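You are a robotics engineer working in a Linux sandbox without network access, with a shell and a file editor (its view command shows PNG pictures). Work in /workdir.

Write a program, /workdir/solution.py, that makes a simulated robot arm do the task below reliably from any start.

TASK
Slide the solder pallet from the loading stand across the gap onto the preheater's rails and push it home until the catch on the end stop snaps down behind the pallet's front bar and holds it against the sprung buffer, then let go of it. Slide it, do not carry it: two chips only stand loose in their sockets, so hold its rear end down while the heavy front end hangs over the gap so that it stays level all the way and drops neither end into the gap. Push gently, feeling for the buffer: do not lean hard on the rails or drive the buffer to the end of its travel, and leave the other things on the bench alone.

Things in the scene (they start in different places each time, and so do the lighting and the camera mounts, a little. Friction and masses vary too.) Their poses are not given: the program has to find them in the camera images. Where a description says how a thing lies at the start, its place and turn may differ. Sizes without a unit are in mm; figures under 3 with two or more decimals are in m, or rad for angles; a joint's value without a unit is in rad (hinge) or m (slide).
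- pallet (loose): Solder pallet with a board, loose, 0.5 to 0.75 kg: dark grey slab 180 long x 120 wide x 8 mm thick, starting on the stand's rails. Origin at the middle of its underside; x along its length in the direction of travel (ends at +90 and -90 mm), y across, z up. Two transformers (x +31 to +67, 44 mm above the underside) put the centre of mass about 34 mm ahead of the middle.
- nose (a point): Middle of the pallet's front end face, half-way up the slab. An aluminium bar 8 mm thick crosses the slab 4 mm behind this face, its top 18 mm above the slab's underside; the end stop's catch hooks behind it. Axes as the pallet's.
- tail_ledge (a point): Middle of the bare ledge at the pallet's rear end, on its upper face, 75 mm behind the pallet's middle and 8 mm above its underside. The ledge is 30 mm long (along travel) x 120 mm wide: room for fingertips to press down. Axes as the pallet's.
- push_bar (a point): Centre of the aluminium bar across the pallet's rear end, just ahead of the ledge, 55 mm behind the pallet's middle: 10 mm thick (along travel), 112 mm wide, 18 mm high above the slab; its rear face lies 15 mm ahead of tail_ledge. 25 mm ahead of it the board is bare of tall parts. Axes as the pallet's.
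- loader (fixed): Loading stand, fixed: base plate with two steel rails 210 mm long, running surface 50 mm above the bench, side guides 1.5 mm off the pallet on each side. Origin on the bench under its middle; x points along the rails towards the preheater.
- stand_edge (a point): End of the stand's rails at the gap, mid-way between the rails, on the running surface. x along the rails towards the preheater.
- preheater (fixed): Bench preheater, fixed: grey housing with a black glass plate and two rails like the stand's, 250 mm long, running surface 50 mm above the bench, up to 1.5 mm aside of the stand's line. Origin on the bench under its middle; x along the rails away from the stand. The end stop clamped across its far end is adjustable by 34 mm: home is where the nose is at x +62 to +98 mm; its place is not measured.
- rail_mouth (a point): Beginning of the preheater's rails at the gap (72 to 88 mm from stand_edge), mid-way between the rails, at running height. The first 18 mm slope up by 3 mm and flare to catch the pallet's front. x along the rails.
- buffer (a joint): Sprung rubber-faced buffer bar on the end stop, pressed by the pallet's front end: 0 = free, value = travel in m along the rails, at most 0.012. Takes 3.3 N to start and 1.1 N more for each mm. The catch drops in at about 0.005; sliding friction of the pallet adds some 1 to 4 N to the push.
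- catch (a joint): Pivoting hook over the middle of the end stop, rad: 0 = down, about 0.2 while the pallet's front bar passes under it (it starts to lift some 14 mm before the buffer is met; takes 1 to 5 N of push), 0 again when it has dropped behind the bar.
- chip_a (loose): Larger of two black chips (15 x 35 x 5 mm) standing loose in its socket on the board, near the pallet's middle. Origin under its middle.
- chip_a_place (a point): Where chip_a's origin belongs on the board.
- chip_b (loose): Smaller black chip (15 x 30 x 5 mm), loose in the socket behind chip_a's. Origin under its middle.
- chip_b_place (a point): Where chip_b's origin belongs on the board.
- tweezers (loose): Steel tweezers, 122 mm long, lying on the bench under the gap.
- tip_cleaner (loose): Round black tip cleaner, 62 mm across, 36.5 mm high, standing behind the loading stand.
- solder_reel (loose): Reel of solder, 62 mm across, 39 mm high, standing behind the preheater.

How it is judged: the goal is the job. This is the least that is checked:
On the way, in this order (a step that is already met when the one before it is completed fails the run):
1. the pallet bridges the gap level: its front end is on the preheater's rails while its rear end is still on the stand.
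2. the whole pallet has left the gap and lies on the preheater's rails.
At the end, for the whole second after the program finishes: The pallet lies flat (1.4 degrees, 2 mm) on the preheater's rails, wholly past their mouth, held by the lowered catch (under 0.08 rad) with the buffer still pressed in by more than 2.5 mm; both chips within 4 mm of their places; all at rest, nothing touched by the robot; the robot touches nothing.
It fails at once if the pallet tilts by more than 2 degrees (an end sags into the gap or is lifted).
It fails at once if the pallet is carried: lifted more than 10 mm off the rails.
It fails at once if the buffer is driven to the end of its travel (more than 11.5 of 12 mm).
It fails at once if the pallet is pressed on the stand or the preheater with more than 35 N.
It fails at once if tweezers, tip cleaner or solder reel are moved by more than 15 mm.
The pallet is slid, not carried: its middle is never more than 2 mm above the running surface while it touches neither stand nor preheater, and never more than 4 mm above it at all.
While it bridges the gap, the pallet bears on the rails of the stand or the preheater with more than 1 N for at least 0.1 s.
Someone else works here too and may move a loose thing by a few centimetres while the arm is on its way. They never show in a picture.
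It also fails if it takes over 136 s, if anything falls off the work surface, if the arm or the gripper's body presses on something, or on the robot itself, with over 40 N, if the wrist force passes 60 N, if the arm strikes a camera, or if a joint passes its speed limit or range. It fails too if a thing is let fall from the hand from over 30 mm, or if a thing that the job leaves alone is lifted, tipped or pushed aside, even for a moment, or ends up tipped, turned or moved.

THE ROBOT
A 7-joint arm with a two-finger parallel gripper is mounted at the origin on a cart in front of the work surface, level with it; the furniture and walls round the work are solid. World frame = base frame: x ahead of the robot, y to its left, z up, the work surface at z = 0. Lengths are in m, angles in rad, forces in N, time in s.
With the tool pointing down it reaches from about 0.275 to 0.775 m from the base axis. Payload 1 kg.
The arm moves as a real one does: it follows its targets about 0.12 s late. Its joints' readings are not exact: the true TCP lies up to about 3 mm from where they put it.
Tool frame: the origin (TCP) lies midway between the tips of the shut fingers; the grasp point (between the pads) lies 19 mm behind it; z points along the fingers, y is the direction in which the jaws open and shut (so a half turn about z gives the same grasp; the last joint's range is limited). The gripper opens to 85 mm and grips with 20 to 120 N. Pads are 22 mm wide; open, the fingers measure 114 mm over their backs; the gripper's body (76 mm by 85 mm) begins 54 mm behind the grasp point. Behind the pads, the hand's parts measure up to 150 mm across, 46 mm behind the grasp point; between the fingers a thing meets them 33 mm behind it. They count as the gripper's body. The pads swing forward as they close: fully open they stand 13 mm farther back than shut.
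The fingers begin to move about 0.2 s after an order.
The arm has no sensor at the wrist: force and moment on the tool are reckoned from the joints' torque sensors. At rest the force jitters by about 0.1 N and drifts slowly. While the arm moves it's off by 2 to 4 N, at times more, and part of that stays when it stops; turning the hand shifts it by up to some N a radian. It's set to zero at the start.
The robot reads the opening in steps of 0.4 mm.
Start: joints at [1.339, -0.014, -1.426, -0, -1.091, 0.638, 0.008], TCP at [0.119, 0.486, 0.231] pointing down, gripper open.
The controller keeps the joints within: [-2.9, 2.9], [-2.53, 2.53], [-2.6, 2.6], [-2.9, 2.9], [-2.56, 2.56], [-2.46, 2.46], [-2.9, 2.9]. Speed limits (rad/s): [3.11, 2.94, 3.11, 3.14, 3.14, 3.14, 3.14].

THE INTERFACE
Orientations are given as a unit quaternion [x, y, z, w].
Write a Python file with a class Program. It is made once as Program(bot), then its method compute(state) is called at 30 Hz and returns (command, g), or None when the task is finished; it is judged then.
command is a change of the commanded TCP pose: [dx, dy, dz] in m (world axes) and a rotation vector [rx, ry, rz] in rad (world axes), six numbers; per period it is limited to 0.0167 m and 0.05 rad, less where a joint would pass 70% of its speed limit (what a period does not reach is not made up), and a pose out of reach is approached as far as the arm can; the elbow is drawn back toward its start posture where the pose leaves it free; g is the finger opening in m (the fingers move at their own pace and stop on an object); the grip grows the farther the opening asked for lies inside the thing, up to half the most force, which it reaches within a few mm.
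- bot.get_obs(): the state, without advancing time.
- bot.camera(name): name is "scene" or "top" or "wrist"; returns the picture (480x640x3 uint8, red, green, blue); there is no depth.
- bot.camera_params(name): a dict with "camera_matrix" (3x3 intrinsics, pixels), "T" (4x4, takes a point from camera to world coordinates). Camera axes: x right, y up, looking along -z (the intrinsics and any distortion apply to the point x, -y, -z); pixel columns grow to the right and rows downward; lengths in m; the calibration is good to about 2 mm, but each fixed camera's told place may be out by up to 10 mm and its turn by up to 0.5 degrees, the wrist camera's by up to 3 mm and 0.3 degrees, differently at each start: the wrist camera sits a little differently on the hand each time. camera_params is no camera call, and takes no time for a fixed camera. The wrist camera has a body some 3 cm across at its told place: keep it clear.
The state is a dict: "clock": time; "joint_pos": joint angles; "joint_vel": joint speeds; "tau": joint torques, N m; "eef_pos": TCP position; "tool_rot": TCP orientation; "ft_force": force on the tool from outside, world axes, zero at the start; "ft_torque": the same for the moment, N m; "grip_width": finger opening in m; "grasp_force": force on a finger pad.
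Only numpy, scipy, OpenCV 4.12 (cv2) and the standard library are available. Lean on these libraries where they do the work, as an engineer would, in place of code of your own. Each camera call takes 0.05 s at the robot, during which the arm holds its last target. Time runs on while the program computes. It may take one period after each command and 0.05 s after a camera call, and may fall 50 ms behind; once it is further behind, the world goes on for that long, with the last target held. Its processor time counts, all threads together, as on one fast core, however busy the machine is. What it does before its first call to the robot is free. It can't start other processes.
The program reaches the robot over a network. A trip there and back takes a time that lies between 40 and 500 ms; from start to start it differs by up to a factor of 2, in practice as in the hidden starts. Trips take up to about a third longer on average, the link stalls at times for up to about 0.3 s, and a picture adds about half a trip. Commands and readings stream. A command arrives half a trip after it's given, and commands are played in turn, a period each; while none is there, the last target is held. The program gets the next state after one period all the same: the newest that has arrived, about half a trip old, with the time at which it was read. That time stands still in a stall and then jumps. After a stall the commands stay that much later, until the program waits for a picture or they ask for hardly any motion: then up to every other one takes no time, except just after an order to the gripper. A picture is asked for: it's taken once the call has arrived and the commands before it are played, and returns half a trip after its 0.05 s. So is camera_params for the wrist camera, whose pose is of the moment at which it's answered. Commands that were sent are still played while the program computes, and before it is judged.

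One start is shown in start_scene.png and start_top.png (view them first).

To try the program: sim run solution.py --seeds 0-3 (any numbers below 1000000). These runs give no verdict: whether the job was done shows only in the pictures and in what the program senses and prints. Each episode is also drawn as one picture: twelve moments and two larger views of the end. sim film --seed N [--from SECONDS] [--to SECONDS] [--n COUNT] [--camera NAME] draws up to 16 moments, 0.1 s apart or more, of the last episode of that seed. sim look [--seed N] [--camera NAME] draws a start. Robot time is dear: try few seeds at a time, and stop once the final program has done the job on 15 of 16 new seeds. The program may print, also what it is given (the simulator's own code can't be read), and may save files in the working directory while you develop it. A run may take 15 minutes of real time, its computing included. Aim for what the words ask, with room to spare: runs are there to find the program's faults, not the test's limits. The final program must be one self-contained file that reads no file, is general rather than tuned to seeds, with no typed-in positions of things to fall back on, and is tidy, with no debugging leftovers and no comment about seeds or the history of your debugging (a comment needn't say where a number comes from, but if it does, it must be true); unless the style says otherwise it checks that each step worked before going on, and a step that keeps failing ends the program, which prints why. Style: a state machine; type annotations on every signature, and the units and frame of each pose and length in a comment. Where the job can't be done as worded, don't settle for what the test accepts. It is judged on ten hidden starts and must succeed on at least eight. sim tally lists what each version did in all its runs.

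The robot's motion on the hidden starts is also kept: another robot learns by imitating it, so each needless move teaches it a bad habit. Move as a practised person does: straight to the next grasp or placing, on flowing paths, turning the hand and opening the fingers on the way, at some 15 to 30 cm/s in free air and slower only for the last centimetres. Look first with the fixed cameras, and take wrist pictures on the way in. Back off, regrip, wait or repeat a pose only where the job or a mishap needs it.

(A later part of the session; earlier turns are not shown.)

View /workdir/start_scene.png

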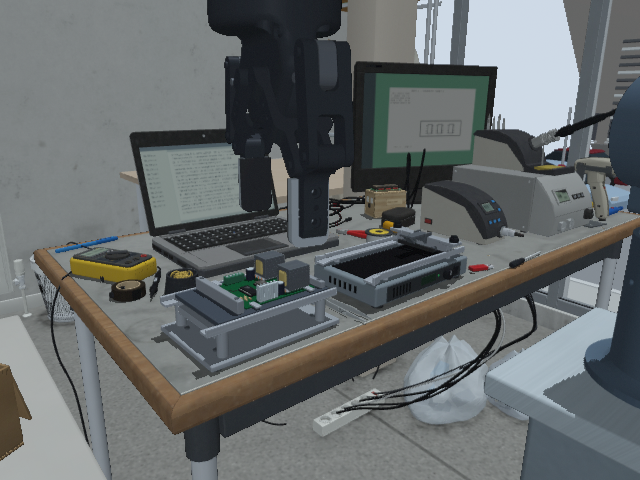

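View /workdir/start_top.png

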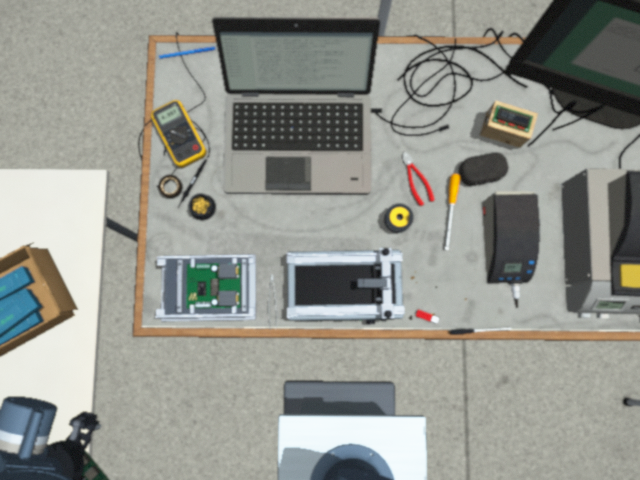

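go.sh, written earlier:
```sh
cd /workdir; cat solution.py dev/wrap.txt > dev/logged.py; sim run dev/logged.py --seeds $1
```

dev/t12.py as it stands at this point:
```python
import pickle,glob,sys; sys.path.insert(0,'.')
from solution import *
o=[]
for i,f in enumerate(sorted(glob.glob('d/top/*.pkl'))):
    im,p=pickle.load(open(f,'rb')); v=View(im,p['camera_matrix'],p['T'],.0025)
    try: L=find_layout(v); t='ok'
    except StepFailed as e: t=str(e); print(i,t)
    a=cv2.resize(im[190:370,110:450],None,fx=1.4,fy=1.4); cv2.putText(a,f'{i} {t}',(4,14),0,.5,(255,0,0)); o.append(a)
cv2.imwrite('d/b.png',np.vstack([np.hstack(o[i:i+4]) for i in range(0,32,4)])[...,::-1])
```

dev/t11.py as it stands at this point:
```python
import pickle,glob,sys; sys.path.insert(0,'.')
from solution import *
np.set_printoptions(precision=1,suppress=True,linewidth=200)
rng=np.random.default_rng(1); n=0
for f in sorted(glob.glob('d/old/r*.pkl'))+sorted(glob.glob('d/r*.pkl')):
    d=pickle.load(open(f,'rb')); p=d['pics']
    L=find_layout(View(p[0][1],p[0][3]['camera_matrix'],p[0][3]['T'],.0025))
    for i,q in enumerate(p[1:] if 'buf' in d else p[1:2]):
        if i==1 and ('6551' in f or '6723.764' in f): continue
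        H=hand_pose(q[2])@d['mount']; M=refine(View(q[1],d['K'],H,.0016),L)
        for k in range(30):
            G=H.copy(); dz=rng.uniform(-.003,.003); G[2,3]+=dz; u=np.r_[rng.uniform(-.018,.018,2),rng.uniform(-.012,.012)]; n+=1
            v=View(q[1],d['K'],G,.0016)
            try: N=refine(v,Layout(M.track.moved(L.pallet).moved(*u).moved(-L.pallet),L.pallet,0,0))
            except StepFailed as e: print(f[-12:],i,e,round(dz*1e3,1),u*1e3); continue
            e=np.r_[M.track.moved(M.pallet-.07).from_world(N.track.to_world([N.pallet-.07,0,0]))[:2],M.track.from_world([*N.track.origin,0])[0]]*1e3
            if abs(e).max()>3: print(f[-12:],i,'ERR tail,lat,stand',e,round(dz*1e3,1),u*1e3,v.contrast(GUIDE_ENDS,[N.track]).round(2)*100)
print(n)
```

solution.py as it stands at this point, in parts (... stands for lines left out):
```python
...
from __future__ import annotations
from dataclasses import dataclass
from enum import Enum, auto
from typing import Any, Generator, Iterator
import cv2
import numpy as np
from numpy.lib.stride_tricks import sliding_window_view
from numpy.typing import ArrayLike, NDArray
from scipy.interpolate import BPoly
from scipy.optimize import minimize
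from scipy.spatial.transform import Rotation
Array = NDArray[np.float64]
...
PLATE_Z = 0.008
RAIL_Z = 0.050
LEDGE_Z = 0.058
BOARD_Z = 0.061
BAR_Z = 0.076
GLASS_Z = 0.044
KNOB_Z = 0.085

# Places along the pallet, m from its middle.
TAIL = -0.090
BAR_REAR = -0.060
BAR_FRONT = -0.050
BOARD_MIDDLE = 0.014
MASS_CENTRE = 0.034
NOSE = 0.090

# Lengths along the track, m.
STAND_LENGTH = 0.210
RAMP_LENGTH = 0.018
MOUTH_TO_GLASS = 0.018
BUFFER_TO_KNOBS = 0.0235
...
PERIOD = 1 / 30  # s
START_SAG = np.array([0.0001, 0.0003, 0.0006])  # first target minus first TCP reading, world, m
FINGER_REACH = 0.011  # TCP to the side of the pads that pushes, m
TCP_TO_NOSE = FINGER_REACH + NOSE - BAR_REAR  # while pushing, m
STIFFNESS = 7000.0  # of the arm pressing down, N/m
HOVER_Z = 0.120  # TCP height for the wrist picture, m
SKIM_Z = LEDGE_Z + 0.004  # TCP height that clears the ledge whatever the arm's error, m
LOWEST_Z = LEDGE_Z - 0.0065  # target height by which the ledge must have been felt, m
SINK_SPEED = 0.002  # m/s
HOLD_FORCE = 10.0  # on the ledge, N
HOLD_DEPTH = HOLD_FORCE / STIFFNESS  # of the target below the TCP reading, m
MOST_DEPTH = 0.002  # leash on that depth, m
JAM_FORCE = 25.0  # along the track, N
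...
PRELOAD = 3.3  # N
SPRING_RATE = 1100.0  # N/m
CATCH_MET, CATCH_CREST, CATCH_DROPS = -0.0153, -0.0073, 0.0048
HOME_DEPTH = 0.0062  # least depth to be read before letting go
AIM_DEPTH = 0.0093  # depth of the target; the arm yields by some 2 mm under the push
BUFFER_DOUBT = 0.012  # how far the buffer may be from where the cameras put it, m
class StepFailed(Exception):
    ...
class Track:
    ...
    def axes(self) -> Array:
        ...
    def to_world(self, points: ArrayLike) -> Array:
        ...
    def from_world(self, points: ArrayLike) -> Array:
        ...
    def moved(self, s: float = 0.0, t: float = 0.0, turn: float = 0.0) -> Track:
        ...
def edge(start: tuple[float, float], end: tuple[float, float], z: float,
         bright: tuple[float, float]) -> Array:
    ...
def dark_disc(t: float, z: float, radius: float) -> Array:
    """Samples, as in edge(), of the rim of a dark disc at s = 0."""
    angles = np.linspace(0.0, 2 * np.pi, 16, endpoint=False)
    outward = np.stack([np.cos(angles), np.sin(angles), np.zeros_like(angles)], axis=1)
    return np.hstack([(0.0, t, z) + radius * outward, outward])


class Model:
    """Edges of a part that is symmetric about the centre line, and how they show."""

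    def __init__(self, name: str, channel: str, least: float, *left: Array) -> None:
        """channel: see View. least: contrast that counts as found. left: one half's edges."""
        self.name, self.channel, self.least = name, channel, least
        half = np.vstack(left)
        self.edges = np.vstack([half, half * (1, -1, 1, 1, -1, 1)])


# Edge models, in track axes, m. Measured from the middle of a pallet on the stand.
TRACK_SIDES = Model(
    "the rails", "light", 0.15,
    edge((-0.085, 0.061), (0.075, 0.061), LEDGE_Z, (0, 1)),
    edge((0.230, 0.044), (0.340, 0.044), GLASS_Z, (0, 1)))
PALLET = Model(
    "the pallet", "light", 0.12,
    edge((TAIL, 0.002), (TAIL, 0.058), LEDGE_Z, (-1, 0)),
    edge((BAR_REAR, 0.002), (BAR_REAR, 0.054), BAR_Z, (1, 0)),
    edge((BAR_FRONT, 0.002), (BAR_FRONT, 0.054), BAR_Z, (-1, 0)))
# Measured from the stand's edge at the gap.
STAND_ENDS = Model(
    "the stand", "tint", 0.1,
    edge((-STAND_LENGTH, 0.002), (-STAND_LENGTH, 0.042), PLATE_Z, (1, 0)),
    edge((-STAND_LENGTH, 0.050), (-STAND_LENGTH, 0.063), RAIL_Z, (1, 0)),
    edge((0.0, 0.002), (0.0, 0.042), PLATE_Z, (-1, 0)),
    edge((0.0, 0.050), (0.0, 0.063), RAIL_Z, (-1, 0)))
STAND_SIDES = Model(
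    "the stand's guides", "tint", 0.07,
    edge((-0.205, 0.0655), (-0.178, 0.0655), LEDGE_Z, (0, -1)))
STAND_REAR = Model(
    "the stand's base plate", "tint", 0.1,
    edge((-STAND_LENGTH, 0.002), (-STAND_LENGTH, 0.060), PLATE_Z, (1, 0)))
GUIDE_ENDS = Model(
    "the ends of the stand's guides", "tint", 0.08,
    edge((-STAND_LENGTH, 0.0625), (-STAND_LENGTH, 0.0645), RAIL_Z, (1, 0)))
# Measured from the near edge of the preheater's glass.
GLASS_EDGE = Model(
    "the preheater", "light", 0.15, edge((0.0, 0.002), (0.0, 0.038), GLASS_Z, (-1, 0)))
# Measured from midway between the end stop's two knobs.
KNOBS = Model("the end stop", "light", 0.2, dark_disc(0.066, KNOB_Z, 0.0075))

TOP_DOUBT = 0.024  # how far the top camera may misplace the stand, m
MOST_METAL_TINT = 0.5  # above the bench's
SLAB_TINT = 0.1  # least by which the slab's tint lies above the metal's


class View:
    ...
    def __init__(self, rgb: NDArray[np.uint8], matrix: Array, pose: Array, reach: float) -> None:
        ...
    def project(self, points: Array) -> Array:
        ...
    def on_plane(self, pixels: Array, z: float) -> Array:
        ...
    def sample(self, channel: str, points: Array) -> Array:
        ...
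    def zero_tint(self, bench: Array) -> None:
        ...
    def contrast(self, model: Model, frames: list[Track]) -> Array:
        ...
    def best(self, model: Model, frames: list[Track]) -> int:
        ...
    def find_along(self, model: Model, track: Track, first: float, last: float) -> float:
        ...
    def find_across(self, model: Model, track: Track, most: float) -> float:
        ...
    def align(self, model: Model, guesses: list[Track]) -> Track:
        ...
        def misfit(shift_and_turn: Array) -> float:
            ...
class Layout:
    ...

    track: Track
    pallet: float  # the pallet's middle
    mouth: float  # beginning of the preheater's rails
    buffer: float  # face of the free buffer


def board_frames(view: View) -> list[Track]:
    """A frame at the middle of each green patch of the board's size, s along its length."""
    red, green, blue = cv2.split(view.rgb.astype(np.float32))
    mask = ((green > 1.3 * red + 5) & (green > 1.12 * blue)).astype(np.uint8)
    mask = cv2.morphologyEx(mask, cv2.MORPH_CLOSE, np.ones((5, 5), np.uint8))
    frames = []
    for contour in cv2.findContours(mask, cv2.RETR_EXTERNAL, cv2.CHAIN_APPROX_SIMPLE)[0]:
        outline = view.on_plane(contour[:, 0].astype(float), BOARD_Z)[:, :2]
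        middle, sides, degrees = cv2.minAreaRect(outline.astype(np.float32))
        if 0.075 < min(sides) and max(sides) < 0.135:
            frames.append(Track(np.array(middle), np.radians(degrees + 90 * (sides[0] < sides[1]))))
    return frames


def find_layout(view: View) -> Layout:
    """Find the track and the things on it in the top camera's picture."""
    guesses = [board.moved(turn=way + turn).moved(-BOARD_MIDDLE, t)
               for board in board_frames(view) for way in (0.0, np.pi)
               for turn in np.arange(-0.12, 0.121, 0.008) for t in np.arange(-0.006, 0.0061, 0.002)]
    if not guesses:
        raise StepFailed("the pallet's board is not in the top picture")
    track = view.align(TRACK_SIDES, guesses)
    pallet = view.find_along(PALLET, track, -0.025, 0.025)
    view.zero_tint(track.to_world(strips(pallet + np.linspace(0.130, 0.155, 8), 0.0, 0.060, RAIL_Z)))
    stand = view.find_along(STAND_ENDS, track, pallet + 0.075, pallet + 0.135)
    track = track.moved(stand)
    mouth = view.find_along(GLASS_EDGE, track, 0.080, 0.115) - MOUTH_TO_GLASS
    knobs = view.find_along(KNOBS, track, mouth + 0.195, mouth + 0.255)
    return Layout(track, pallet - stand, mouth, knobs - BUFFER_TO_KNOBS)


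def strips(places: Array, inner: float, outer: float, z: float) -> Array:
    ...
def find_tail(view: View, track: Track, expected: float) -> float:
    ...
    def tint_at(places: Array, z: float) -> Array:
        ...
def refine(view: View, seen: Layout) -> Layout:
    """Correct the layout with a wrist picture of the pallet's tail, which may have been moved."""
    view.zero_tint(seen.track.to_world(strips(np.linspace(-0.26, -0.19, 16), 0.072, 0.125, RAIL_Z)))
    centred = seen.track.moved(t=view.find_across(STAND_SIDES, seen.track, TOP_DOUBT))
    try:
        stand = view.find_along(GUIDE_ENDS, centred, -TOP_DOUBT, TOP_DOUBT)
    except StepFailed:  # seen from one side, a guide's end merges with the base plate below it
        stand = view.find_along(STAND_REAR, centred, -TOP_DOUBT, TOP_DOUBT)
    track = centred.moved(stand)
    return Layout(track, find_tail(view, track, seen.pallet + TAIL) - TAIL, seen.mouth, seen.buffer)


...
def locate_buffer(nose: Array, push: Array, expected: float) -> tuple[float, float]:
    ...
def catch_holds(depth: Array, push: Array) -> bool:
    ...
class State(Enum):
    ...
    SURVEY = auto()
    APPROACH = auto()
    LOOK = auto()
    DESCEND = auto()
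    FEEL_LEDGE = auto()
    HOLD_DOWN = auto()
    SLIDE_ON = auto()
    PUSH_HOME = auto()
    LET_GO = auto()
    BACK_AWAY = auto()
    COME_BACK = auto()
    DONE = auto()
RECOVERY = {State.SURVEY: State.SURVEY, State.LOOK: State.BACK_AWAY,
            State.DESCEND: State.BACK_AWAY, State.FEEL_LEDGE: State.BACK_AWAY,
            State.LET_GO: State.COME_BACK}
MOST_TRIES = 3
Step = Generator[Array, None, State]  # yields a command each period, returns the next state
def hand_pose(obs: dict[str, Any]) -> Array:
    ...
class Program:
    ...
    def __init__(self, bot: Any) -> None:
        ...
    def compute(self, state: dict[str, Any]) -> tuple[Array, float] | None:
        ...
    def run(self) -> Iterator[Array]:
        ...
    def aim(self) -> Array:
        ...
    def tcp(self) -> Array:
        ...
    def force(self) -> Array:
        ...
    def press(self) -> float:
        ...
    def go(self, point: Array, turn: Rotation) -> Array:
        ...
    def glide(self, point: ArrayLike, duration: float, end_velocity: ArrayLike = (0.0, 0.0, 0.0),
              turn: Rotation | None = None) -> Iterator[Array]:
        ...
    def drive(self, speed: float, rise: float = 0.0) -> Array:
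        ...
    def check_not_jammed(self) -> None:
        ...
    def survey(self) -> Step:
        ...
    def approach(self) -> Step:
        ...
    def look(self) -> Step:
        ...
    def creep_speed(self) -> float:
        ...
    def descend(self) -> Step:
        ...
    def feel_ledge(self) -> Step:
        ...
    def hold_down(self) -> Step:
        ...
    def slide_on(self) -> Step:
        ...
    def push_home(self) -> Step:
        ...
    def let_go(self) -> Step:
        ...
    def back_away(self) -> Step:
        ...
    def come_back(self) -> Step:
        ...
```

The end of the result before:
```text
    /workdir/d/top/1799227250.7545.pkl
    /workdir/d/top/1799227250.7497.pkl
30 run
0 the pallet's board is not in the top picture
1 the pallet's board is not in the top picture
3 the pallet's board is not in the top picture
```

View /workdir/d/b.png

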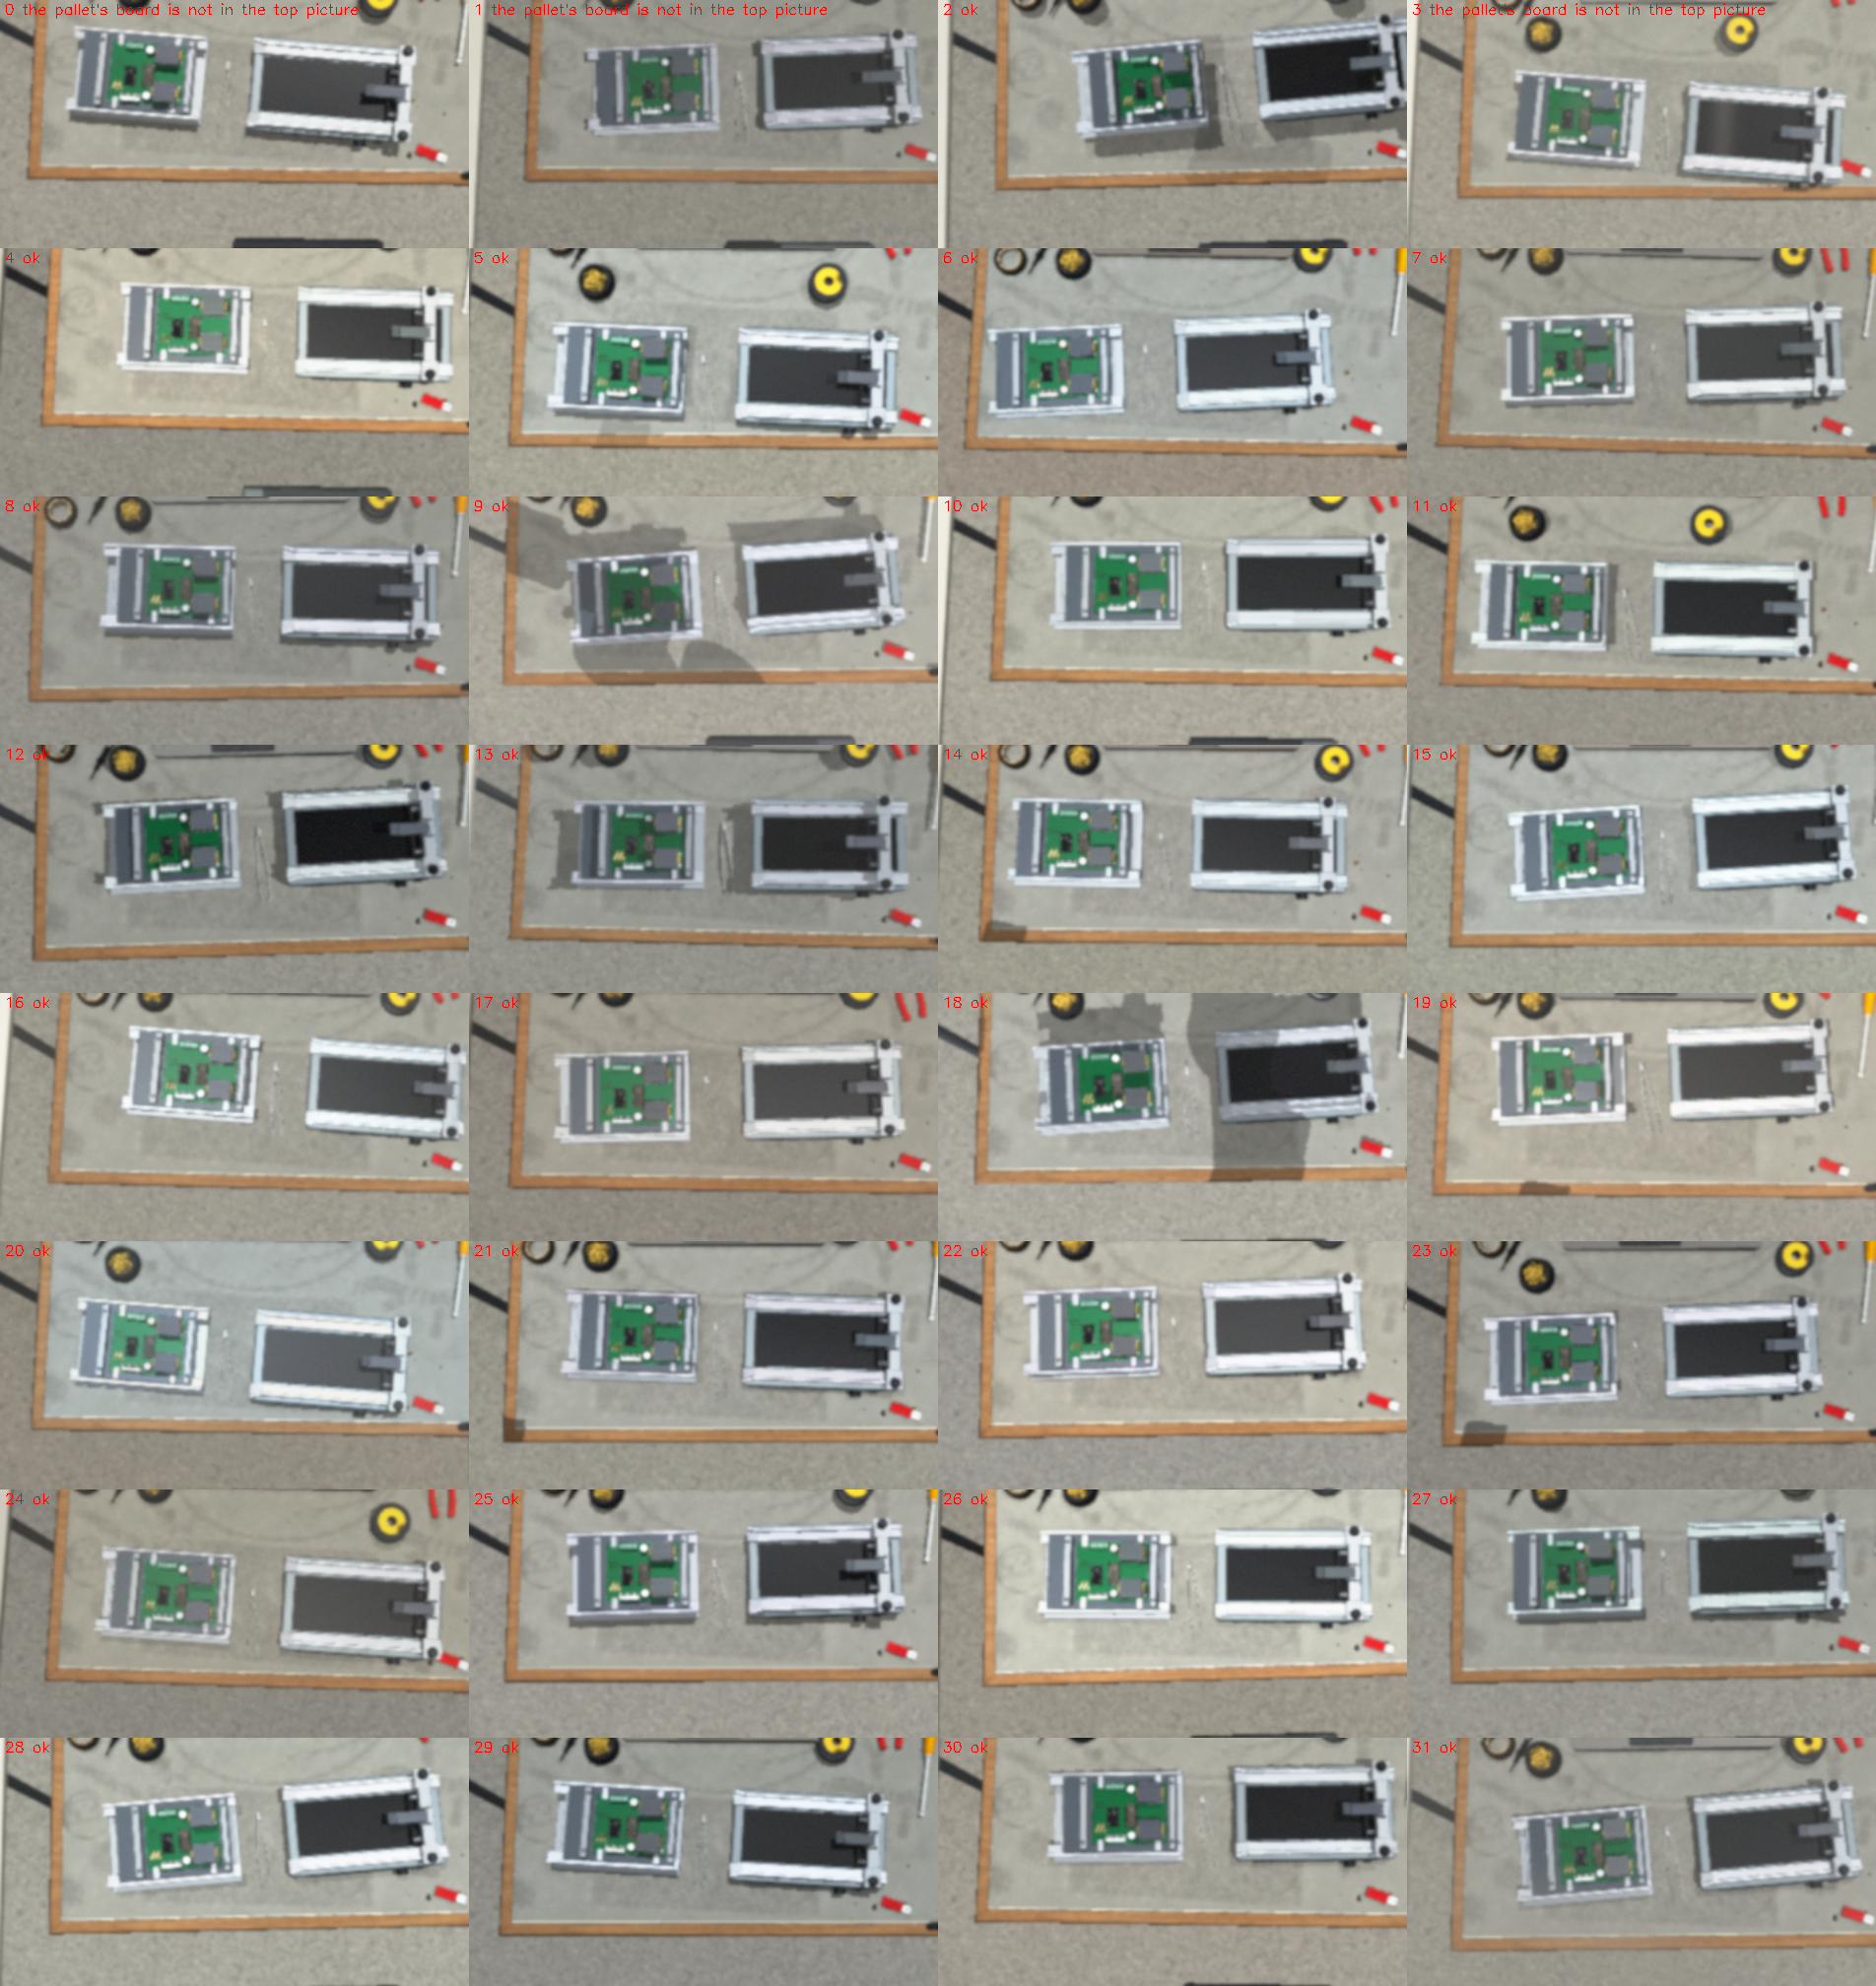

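```bash
cd /workdir; cat > dev/edit11.py <<'E'
s=open('solution.py').read()
a=s.index("def board_frames("); b=s.index("    if not guesses:")
s=s[:a]+'''def green_patches(view: View) -> list[Array]:
    """World x, y, m, of the middle of each green patch about as large as the board's bare part."""
    red, green, blue = cv2.split(np.log(view.rgb.astype(np.float32) + 10.0))
    greenness = np.minimum(green - red, 2 * (green - blue))
    mask = (greenness > np.median(greenness) + 0.18).astype(np.uint8)
    mask = cv2.morphologyEx(mask, cv2.MORPH_CLOSE, np.ones((7, 7), np.uint8))
    middles = []
    for contour in cv2.findContours(mask, cv2.RETR_EXTERNAL, cv2.CHAIN_APPROX_SIMPLE)[0]:
        outline = view.on_plane(cv2.convexHull(contour)[:, 0].astype(float), BOARD_Z)[:, :2]
        moments = cv2.moments(outline.astype(np.float32))
        if 0.004 < moments["m00"] < 0.014:  # area, m^2
            middles.append(np.array([moments["m10"], moments["m01"]]) / moments["m00"])
    return middles


def find_layout(view: View) -> Layout:
    """Find the track and the things on it in the top camera's picture."""
    guesses = [Track(middle, yaw).moved(-PATCH_MIDDLE, t) for middle in green_patches(view)
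               for yaw in np.arange(-np.pi, np.pi, 0.012) for t in np.linspace(-0.006, 0.006, 5)]
'''+s[b:]
s=s.replace("BOARD_MIDDLE = 0.014","PATCH_MIDDLE = 0.005  # of the green that shows of the board")
open('solution.py','w').write(s)
E
python3 dev/edit11.py
cat > dev/t13.py <<'E'
import pickle,glob,sys,time; sys.path.insert(0,'.')
import solution; from solution import *
np.set_printoptions(precision=2,suppress=True,linewidth=200)
I=[pickle.load(open(f,'rb')) for f in sorted(glob.glob('d/top/*.pkl'))]; seen=set()
for f in sorted(glob.glob('d/old/r*.pkl'))+sorted(glob.glob('d/r*.pkl')):
    p=pickle.load(open(f,'rb'))['pics'][0]; k=round(p[3]['T'][0,3],5)
    if k not in seen: seen.add(k); I.append((p[1],p[3]))
ob=View.best; rec=[]
def best(s,m,fr):
    sc=s.contrast(m,fr); b=sc.argmax(); far=np.array([np.linalg.norm(f.origin-fr[b].origin)>.008 if m is not TRACK_SIDES else abs(f.yaw-fr[b].yaw)>.05 for f in fr]); rec.extend([sc[b],sc[far].max()]); return ob(s,m,fr)
o=[];A=[]
for i,(im,p) in enumerate(I):
    t=time.process_time(); View.best=ob; v=View(im,p['camera_matrix'],p['T'],.0025); g=green_patches(v)
    try: L=find_layout(v)
    except StepFailed as e: print(i,e); continue
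    t=time.process_time()-t; View.best=best; rec=[]; find_layout(View(im,p['camera_matrix'],p['T'],.0025))
    c=min((L.track.moved(L.pallet).from_world([*x,0])[:2]*1e3 for x in g),key=np.linalg.norm)
    A.append(rec); print(i,len(g),c,np.array(rec),np.array([L.pallet,L.mouth,L.buffer-L.mouth])*1e3,'%.1f %.2fs'%(np.degrees(L.track.yaw),t))
A=np.array(A); print(A.min(0)[::2],(A[:,::2]/A[:,1::2].clip(.01)).min(0))
E
python3 dev/t13.py
```

```text
0 cannot see the end stop (contrast 0.16)
1 1 [16.    0.41] [0.32 0.13 0.24 0.04 0.27 0.08 0.45 0.02 0.42 0.04] [-101.    72.5  193.5] -87.9 0.10s
2 1 [13.5   0.34] [0.42 0.16 0.37 0.05 0.32 0.1  0.64 0.07 0.51 0.05] [-92.5  85.5 185.5] -85.7 0.09s
3 1 [15.    0.75] [0.31 0.12 0.25 0.05 0.34 0.04 0.47 0.01 0.42 0.  ] [-110.    69.5  186. ] -94.4 0.09s
4 2 [14.    0.55] [0.31 0.1  0.29 0.05 0.32 0.09 0.51 0.02 0.52 0.02] [-104.   77.  185.] -90.9 0.23s
5 1 [14.5   0.39] [ 0.33  0.13  0.32  0.09  0.24  0.1   0.55  0.04  0.5  -0.  ] [-93.5  84.  191.5] -92.7 0.09s
6 1 [15.   -0.21] [0.33 0.12 0.3  0.11 0.31 0.08 0.51 0.1  0.48 0.03] [-108.5   85.5  196.5] -86.8 0.10s
7 1 [14.    0.49] [0.32 0.12 0.27 0.05 0.27 0.08 0.45 0.1  0.43 0.02] [-103.    84.5  185.5] -86.4 0.09s
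8 1 [14.5   0.38] [0.34 0.15 0.28 0.04 0.27 0.05 0.44 0.02 0.27 0.01] [-92.   77.5 192. ] -91.4 0.09s
9 1 [14.51  0.76] [0.35 0.13 0.26 0.04 0.29 0.06 0.51 0.02 0.44 0.03] [-102.    73.5  193. ] -86.6 0.09s
10 1 [15.   -0.34] [0.38 0.14 0.31 0.04 0.31 0.1  0.58 0.03 0.53 0.03] [-94.   74.  218.5] -88.7 0.09s
11 1 [14.    0.38] [0.39 0.14 0.36 0.1  0.26 0.09 0.58 0.03 0.54 0.07] [-93.5  74.5 211. ] -90.3 0.09s
12 1 [16.    0.59] [0.42 0.15 0.32 0.03 0.27 0.12 0.68 0.04 0.55 0.05] [-101.    76.   199.5] -88.7 0.09s
13 1 [14.5   0.42] [0.38 0.16 0.27 0.02 0.27 0.09 0.53 0.03 0.44 0.04] [-104.    78.5  187. ] -88.9 0.09s
14 1 [15.    0.33] [0.35 0.13 0.29 0.11 0.34 0.05 0.51 0.03 0.48 0.04] [-109.    81.5  193.5] -90.8 0.10s
15 1 [15.    0.91] [0.36 0.12 0.31 0.06 0.23 0.08 0.55 0.07 0.53 0.02] [-97.  86. 208.] -86.3 0.10s
16 1 [14.    0.21] [0.28 0.12 0.26 0.05 0.24 0.07 0.43 0.06 0.44 0.02] [-105.    82.   203.5] -93.0 0.10s
17 1 [16.    0.12] [0.31 0.11 0.29 0.09 0.26 0.07 0.44 0.14 0.45 0.03] [-96.5  86.  199.5] -88.0 0.10s
18 1 [14.5   0.85] [0.39 0.14 0.32 0.06 0.3  0.09 0.54 0.07 0.55 0.01] [-94.5  82.5 209. ] -86.9 0.10s
19 1 [14.    0.59] [0.32 0.12 0.28 0.07 0.27 0.04 0.43 0.03 0.44 0.04] [-109.   71.  217.] -87.4 0.10s
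20 1 [14.5   0.74] [0.23 0.09 0.24 0.08 0.14 0.12 0.39 0.06 0.39 0.  ] [-87.5  94.  210. ] -93.6 0.10s
21 1 [14.5   0.57] [0.33 0.1  0.32 0.09 0.26 0.09 0.54 0.02 0.49 0.  ] [-93.   76.5 212. ] -92.4 0.10s
22 1 [15.  -0.3] [0.29 0.09 0.3  0.08 0.28 0.09 0.48 0.02 0.48 0.01] [-96.5  75.  202. ] -88.9 0.10s
23 1 [15.    0.54] [0.36 0.12 0.33 0.08 0.27 0.09 0.53 0.02 0.5  0.03] [-96.5  79.  197.5] -88.2 0.10s
24 1 [15.    0.18] [0.26 0.1  0.27 0.07 0.27 0.06 0.42 0.02 0.45 0.01] [-97.   79.5 209. ] -92.4 0.10s
25 1 [14.    0.08] [0.31 0.11 0.28 0.03 0.29 0.09 0.51 0.03 0.25 0.02] [-102.5   81.   191.5] -88.0 0.10s
26 1 [14.01 -0.68] [0.32 0.12 0.31 0.08 0.29 0.06 0.6  0.04 0.51 0.02] [-107.   73.  195.] -92.5 0.10s
27 1 [14.5   0.05] [0.35 0.11 0.29 0.07 0.36 0.04 0.51 0.02 0.3  0.02] [-111.   74.  201.] -88.6 0.10s
28 1 [15.5   0.53] [0.37 0.14 0.32 0.07 0.2  0.1  0.54 0.03 0.49 0.02] [-100.5   79.5  198.5] -86.3 0.10s
29 1 [15.01  0.87] [0.37 0.15 0.31 0.08 0.26 0.09 0.53 0.15 0.48 0.02] [-95.5  83.  203. ] -93.7 0.10s
30 1 [14.5   0.09] [0.34 0.17 0.34 0.05 0.3  0.11 0.6  0.06 0.52 0.  ] [-97.   82.5 201. ] -88.2 0.10s
31 1 [14.51  1.28] [0.3  0.11 0.26 0.03 0.27 0.05 0.47 0.   0.44 0.03] [-95.5  77.  193.5] -85.5 0.10s
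32 1 [12.5  -2.25] [0.36 0.15 0.33 0.04 0.21 0.07 0.54 0.04 0.56 0.03] [-95.   84.5 204. ] -94.6 0.10s
33 1 [13.5  -0.48] [ 0.39  0.14  0.37  0.09  0.22  0.08  0.62  0.07  0.5  -0.  ] [-97.  86. 204.] -89.4 0.10s
34 1 [15.5   0.69] [0.29 0.1  0.27 0.09 0.21 0.08 0.43 0.01 0.45 0.  ] [-104.    71.5  211.5] -89.4 0.10s
35 1 [15.    0.11] [0.37 0.13 0.31 0.04 0.31 0.11 0.6  0.04 0.56 0.02] [-98.   80.  201.5] -87.1 0.10s
36 1 [14.5   0.51] [0.33 0.11 0.26 0.05 0.35 0.06 0.52 0.02 0.48 0.03] [-110.5   72.   201.5] -87.9 0.10s
37 1 [14.5 -0.1] [0.33 0.13 0.32 0.05 0.27 0.11 0.58 0.03 0.5  0.01] [-97.   72.5 191.5] -88.1 0.10s
38 2 [15.    0.74] [ 0.27  0.11  0.25  0.06  0.28  0.05  0.43  0.09  0.44 -0.  ] [-112.5   84.5  210. ] -90.8 0.24s
39 1 [15.   -0.11] [0.34 0.12 0.3  0.1  0.3  0.06 0.53 0.02 0.49 0.05] [-107.    74.5  212. ] -92.3 0.10s
40 1 [16.   -0.35] [0.33 0.09 0.27 0.1  0.33 0.05 0.52 0.04 0.38 0.01] [-111.5   79.5  207.5] -89.4 0.10s
41 1 [15.  -0.3] [0.32 0.12 0.27 0.11 0.42 0.04 0.52 0.06 0.51 0.01] [-110.   83.  190.] -87.7 0.10s
42 1 [11.48  2.04] [0.29 0.12 0.28 0.04 0.19 0.07 0.46 0.03 0.44 0.01] [-95.5  83.  220.5] -91.8 0.10s
43 1 [15.    0.66] [0.36 0.15 0.31 0.03 0.22 0.1  0.55 0.03 0.49 0.02] [-100.5   78.   192. ] -93.8 0.10s
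44 1 [14.    0.13] [0.28 0.11 0.28 0.03 0.24 0.06 0.43 0.03 0.28 0.  ] [-99.5  78.  189.5] -90.9 0.10s
45 1 [14.5   0.69] [0.33 0.11 0.31 0.1  0.28 0.05 0.54 0.03 0.52 0.02] [-111.    72.5  208.5] -85.8 0.10s
46 1 [13.51  1.18] [0.39 0.13 0.36 0.09 0.28 0.1  0.61 0.13 0.5  0.  ] [-101.5   83.   208. ] -88.8 0.10s
47 1 [14.01 -0.58] [0.28 0.08 0.3  0.07 0.26 0.09 0.54 0.   0.47 0.02] [-101.5   74.   196.5] -90.7 0.10s
48 1 [14.5   0.07] [0.3  0.12 0.27 0.08 0.26 0.06 0.49 0.02 0.45 0.03] [-108.5   75.   206. ] -90.7 0.11s
49 1 [15.    0.52] [0.4  0.14 0.32 0.08 0.36 0.06 0.6  0.06 0.52 0.01] [-111.5   76.5  190. ] -87.9 0.11s
50 1 [14.    0.05] [0.34 0.12 0.27 0.05 0.25 0.07 0.52 0.04 0.52 0.01] [-109.5   75.5  209. ] -87.0 0.11s
51 1 [14.5   0.04] [0.44 0.16 0.31 0.06 0.28 0.1  0.62 0.04 0.53 0.  ] [-97.5  76.5 209. ] -92.2 0.10s
52 1 [14.5  -0.05] [0.32 0.11 0.3  0.04 0.26 0.09 0.52 0.02 0.52 0.02] [-102.    75.5  193. ] -88.3 0.10s
53 1 [15.    0.25] [0.37 0.12 0.32 0.09 0.38 0.05 0.6  0.12 0.57 0.04] [-111.    85.5  219.5] -92.4 0.10s
54 1 [14.    0.38] [0.41 0.15 0.3  0.08 0.37 0.05 0.66 0.08 0.55 0.02] [-109.5   70.   217. ] -92.9 0.10s
55 1 [15.    0.19] [0.33 0.17 0.27 0.02 0.28 0.08 0.48 0.02 0.44 0.07] [-95.  83. 205.] -91.7 0.10s
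56 1 [14.    1.14] [0.39 0.13 0.33 0.07 0.39 0.04 0.64 0.08 0.56 0.02] [-111.   81.  213.] -85.7 0.10s
57 1 [15.    0.67] [0.41 0.15 0.28 0.07 0.32 0.05 0.64 0.05 0.55 0.03] [-109.5   75.5  217. ] -91.5 0.11s
[0.23 0.24 0.14 0.39 0.25] [1.97 2.42 1.12 3.2  6.73]
```

```bash
cd /workdir; cat > dev/edit12.py <<'E'
s=open('solution.py').read()
def rep(a,b):
    global s
    assert s.count(a)==1,(a,s.count(a)); s=s.replace(a,b)
rep("PATCH_MIDDLE = 0.005  # of the green that shows of the board","BOARD_MIDDLE = 0.0145"); rep("-PATCH_MIDDLE","-BOARD_MIDDLE")
rep("about as large as the board's bare part","about as large as the pallet's board")
rep('"the end stop", "light", 0.2,','"the end stop", "light", 0.1,')
rep('"the stand", "tint", 0.1,','"the stand", "tint", 0.07,')
rep('''    return Layout(track, find_tail(view, track, seen.pallet + TAIL) - TAIL, seen.mouth, seen.buffer)
''','''    pallet = find_tail(view, track, seen.pallet + TAIL) - TAIL
    # The top camera places a pallet better than the stand, so one that has stayed put is the
    # better landmark for the preheater.
    shift = pallet - seen.pallet if abs(pallet - seen.pallet) < 0.011 else 0.0  # m
    return Layout(track, pallet, seen.mouth + shift, seen.buffer + shift)
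''')
open('solution.py','w').write(s)
E
python3 dev/edit12.py; python3 dev/t13.py | sed -n '1p;21p;$p'; python3 dev/t13.py | grep -c cannot
cat > dev/probe3.py <<'E'
class Program:
    def __init__(s,bot): print(round(bot.camera_params('top')['T'][0,3],5))
    def compute(s,st): return None
E
python3 -c "
import pickle,glob
F=sorted(glob.glob('d/top/*.pkl'))
for i in (3,4,20): print(i,round(pickle.load(open(F[i],'rb'))[1]['T'][0,3],5))"; sim run dev/probe3.py --seeds 300-303,316-320 | grep -v "peaks\|printed"
```

```text
0 1 [14.   -0.06] [ 0.33  0.11  0.27 -0.02  0.28  0.09  0.49  0.02  0.15 -0.01] [-102.5   75.   218. ] -93.3 0.15s
20 1 [14.5   0.65] [ 0.24  0.08  0.24 -0.    0.14  0.12  0.39  0.06  0.39  0.  ] [-87.5  94.  210. ] -93.6 0.11s
[0.24 0.24 0.14 0.39 0.15] [2.17 4.49 1.12 3.2  6.81]
0
3 0.32706
4 0.34742
20 0.33734
seed 300: ran (1.3 s)
    0.32706
seed 301: ran (1.3 s)
    0.33379
seed 302: ran (1.3 s)
    0.34742
seed 303: ran (1.3 s)
    0.34705
seed 316: ran (1.3 s)
    0.32196
seed 317: ran (1.3 s)
    0.35292
seed 318: ran (1.3 s)
    0.33734
seed 319: ran (1.3 s)
    0.3261
seed 320: ran (1.3 s)
    0.34343
9 run
```

```bash
cd /workdir; mv d/r*.pkl d/old; sh dev/go.sh 212,215,302,318 | grep -v drawn; python3 dev/plot.py 4 260
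```

View /workdir/d/a.png

```text
seed 212: ran (20.87 s, 0.13 s of it while the program computed)
  peaks (forces smoothed over 0.04 s; joint_speed as a share of its limit): {'wrist_N': 13.83, 'joint_speed': 0.22}
  printed:
    The catch holds the pallet (fingertips on the ledge at 57.3 mm, buffer pressed 8.1 mm with 13 N).
    pallet -0.09860000000000038 ledge 0.05734694489454293 t 19.1417
    /workdir/d/r1799227440.460.pkl
seed 215: ran (23.08 s, 0.19 s of it while the program computed)
  peaks (forces smoothed over 0.04 s; joint_speed as a share of its limit): {'wrist_N': 16.15, 'joint_speed': 0.19}
  printed:
    The catch holds the pallet (fingertips on the ledge at 57.3 mm, buffer pressed 7.8 mm with 13 N).
    pallet -0.10130000000000036 ledge 0.05729677284140273 t 21.2
    /workdir/d/r1799227442.933.pkl
seed 302: ran (21.82 s, 0.34 s of it while the program computed)
  peaks (forces smoothed over 0.04 s; joint_speed as a share of its limit): {'wrist_N': 15.02, 'joint_speed': 0.21}
  printed:
    The catch holds the pallet (fingertips on the ledge at 57.3 mm, buffer pressed 7.6 mm with 14 N).
    pallet -0.1015000000000004 ledge 0.0573430663515449 t 20.0417
    /workdir/d/r1799227439.822.pkl
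seed 318: ran (34.69 s, 0.17 s of it while the program computed)
  peaks (forces smoothed over 0.04 s; joint_speed as a share of its limit): {'wrist_N': 39.42, 'joint_speed': 0.2}
  printed:
    LET_GO failed, trying again: the catch did not hold the pallet
    LET_GO failed, trying again: the catch did not hold the pallet
    Giving up in LET_GO: the catch did not hold the pallet
    pallet -0.10510000000000025 ledge 0.057359056926868435 t 33.0083
    /workdir/d/r1799227457.395.pkl
4 run
7439.822.pkl depth max 7.6 buf-vision -2.0 press max 12.7 push max 14.1 side 2.8 press min over gap 9.3 press at 175 -1.6 z rise in hold 0.04
7440.460.pkl depth max 8.1 buf-vision -4.0 press max 12.3 push max 13.4 side 2.6 press min over gap 8.5 press at 175 -1.3 z rise in hold 0.04
7442.933.pkl depth max 7.8 buf-vision 0.0 press max 12.5 push max 13.2 side 4.6 press min over gap 9.3 press at 175 -0.8 z rise in hold 0.07
7457.395.pkl depth max 8.6 buf-vision -12.0 press max 12.1 push max 40.4 side 6.4 press min over gap 7.4 press at 175 -2.2 z rise in hold 0.07
```

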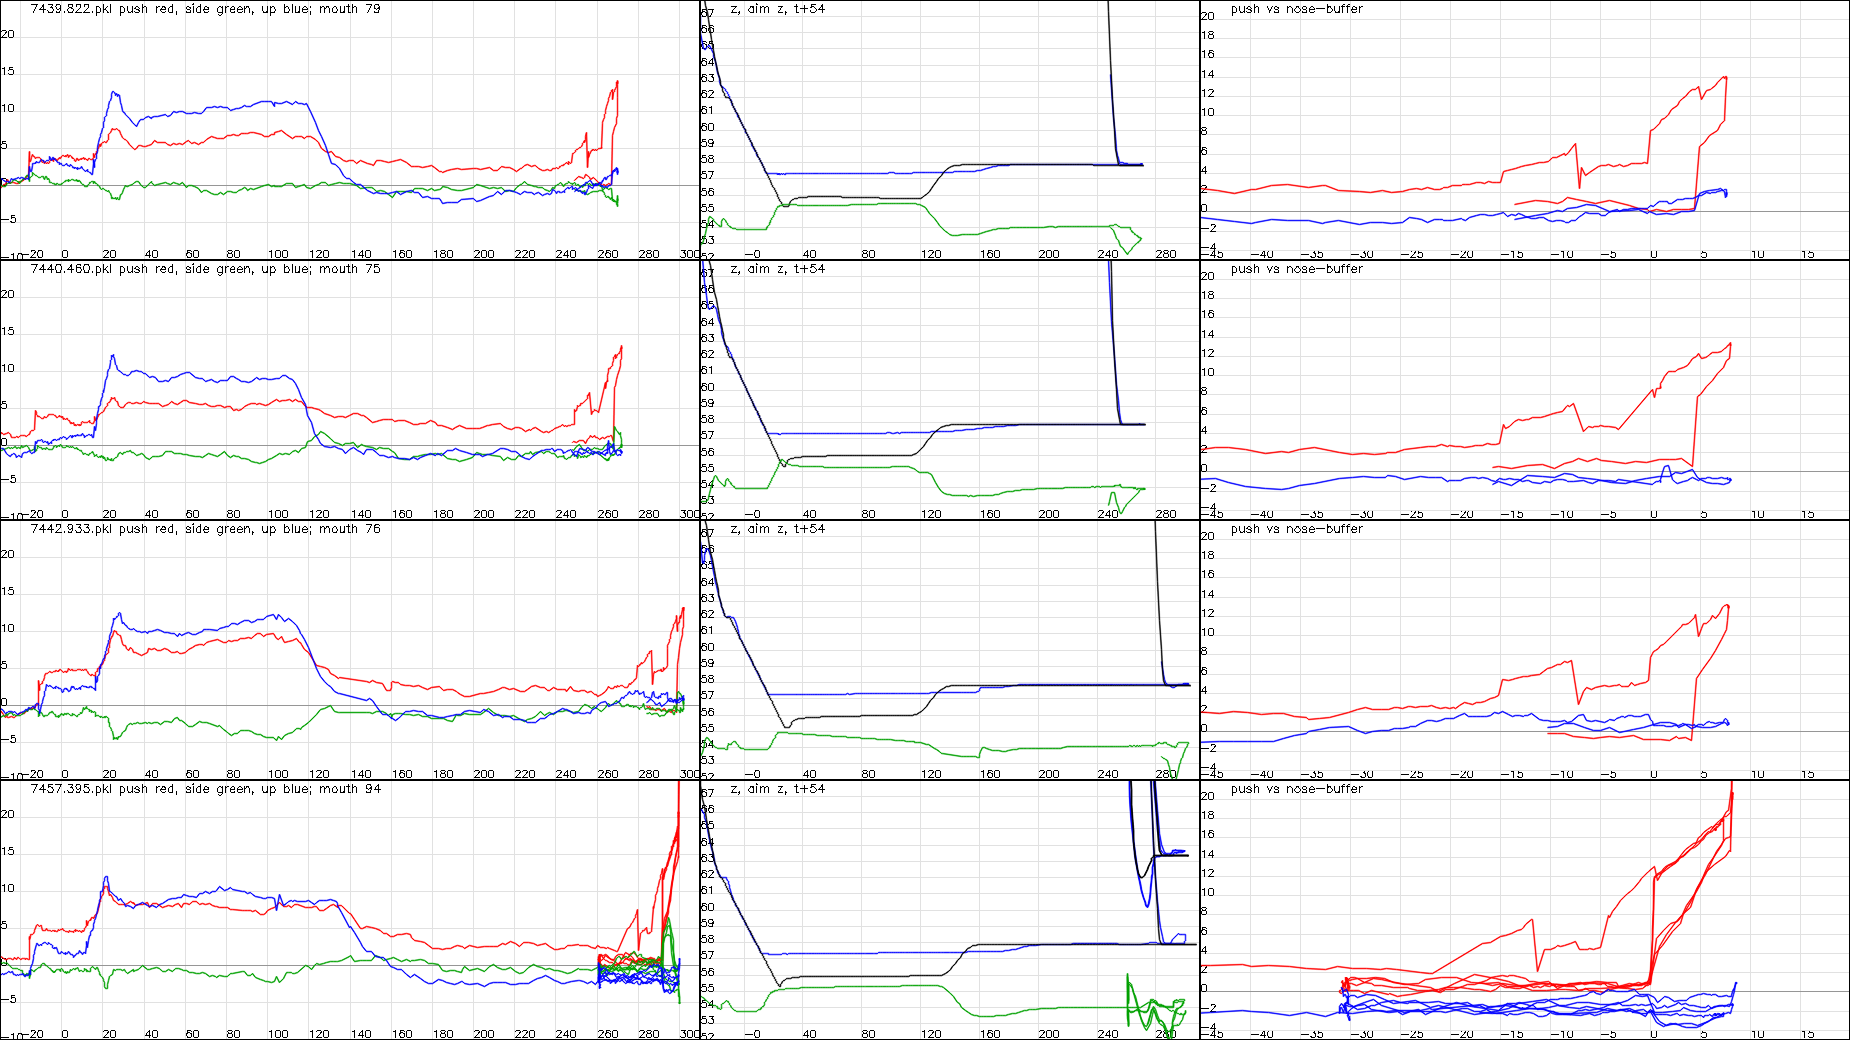

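```bash
cd /workdir; cat > dev/t14.py <<'E'
import pickle,glob,sys,time; sys.path.insert(0,'.')
from solution import *
src=open('dev/plot.py').read(); exec(src[:src.index('rows=[]')])
np.set_printoptions(precision=2,suppress=True,linewidth=200)
seen=set(); R={}; s=np.arange(-.03,.03,.0005); S={}
for f in sorted(glob.glob('d/old/r*.pkl'))+sorted(glob.glob('d/r*.pkl')):
    d=pickle.load(open(f,'rb')); p=d['pics']; k=round(p[0][3]['T'][0,3],5)
    if k in seen: continue
    seen.add(k); v=View(p[0][1],p[0][3]['camera_matrix'],p[0][3]['T'],.0025); L=find_layout(v); M=refine(View(p[1][1],d['K'],hand_pose(p[1][2])@d['mount'],.0016),L)
    fr=[L.track.moved(L.pallet-M.pallet+x) for x in s]; ti=v.channels['tint']; li=v.channels['light']
    pts=L.track.to_world(strips(np.linspace(.025,.05,8),0,.06,.05)); l0=np.percentile(v.sample('light',pts),80)
    for n,ch in dict(tint=ti,cap=np.minimum(ti,.4),mix=ti+np.maximum(li-l0,0),capmix=np.minimum(ti+np.maximum(li-l0,0),.5),capmix2=np.minimum(ti+2*np.maximum(li-l0-.05,0),.4)).items():
        v.channels['x']=ch.astype(np.float32); STAND_ENDS.channel='x'; y=v.contrast(STAND_ENDS,fr); STAND_ENDS.channel='tint'
        R.setdefault(n,[]).append((s[y.argmax()]*1e3,y.max(),y[abs(s)>.009].max())); S.setdefault(n,[]).append((s*1e3,y,(0,0,255) if '7457' in f else (255,0,0)))
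for n,r in R.items(): r=np.array(r); print(n,len(r),'err',r[:,0].min(),r[:,0].mean().round(1),r[:,0].max(),'min',r[:,1].min().round(2),'ratio',(r[:,1]/r[:,2].clip(.001)).min().round(2))
cv2.imwrite('d/b.png',np.vstack([panel(S[k],(-30,30),(-.1,.6),1000,230,k,5,.1) for k in S]))
E
python3 dev/t14.py
```

View /workdir/d/b.png

```text
tint 30 err -17.49999999999999 1.0 4.000000000000031 min 0.13 ratio 1.0
cap 30 err -17.49999999999999 0.8 3.500000000000031 min 0.13 ratio 1.0
mix 30 err -0.4999999999999727 1.1 4.000000000000031 min 0.22 ratio 2.81
capmix 30 err -1.4999999999999736 0.9 4.000000000000031 min 0.21 ratio 2.81
capmix2 30 err -3.999999999999976 0.5 3.500000000000031 min 0.15 ratio 3.45
```

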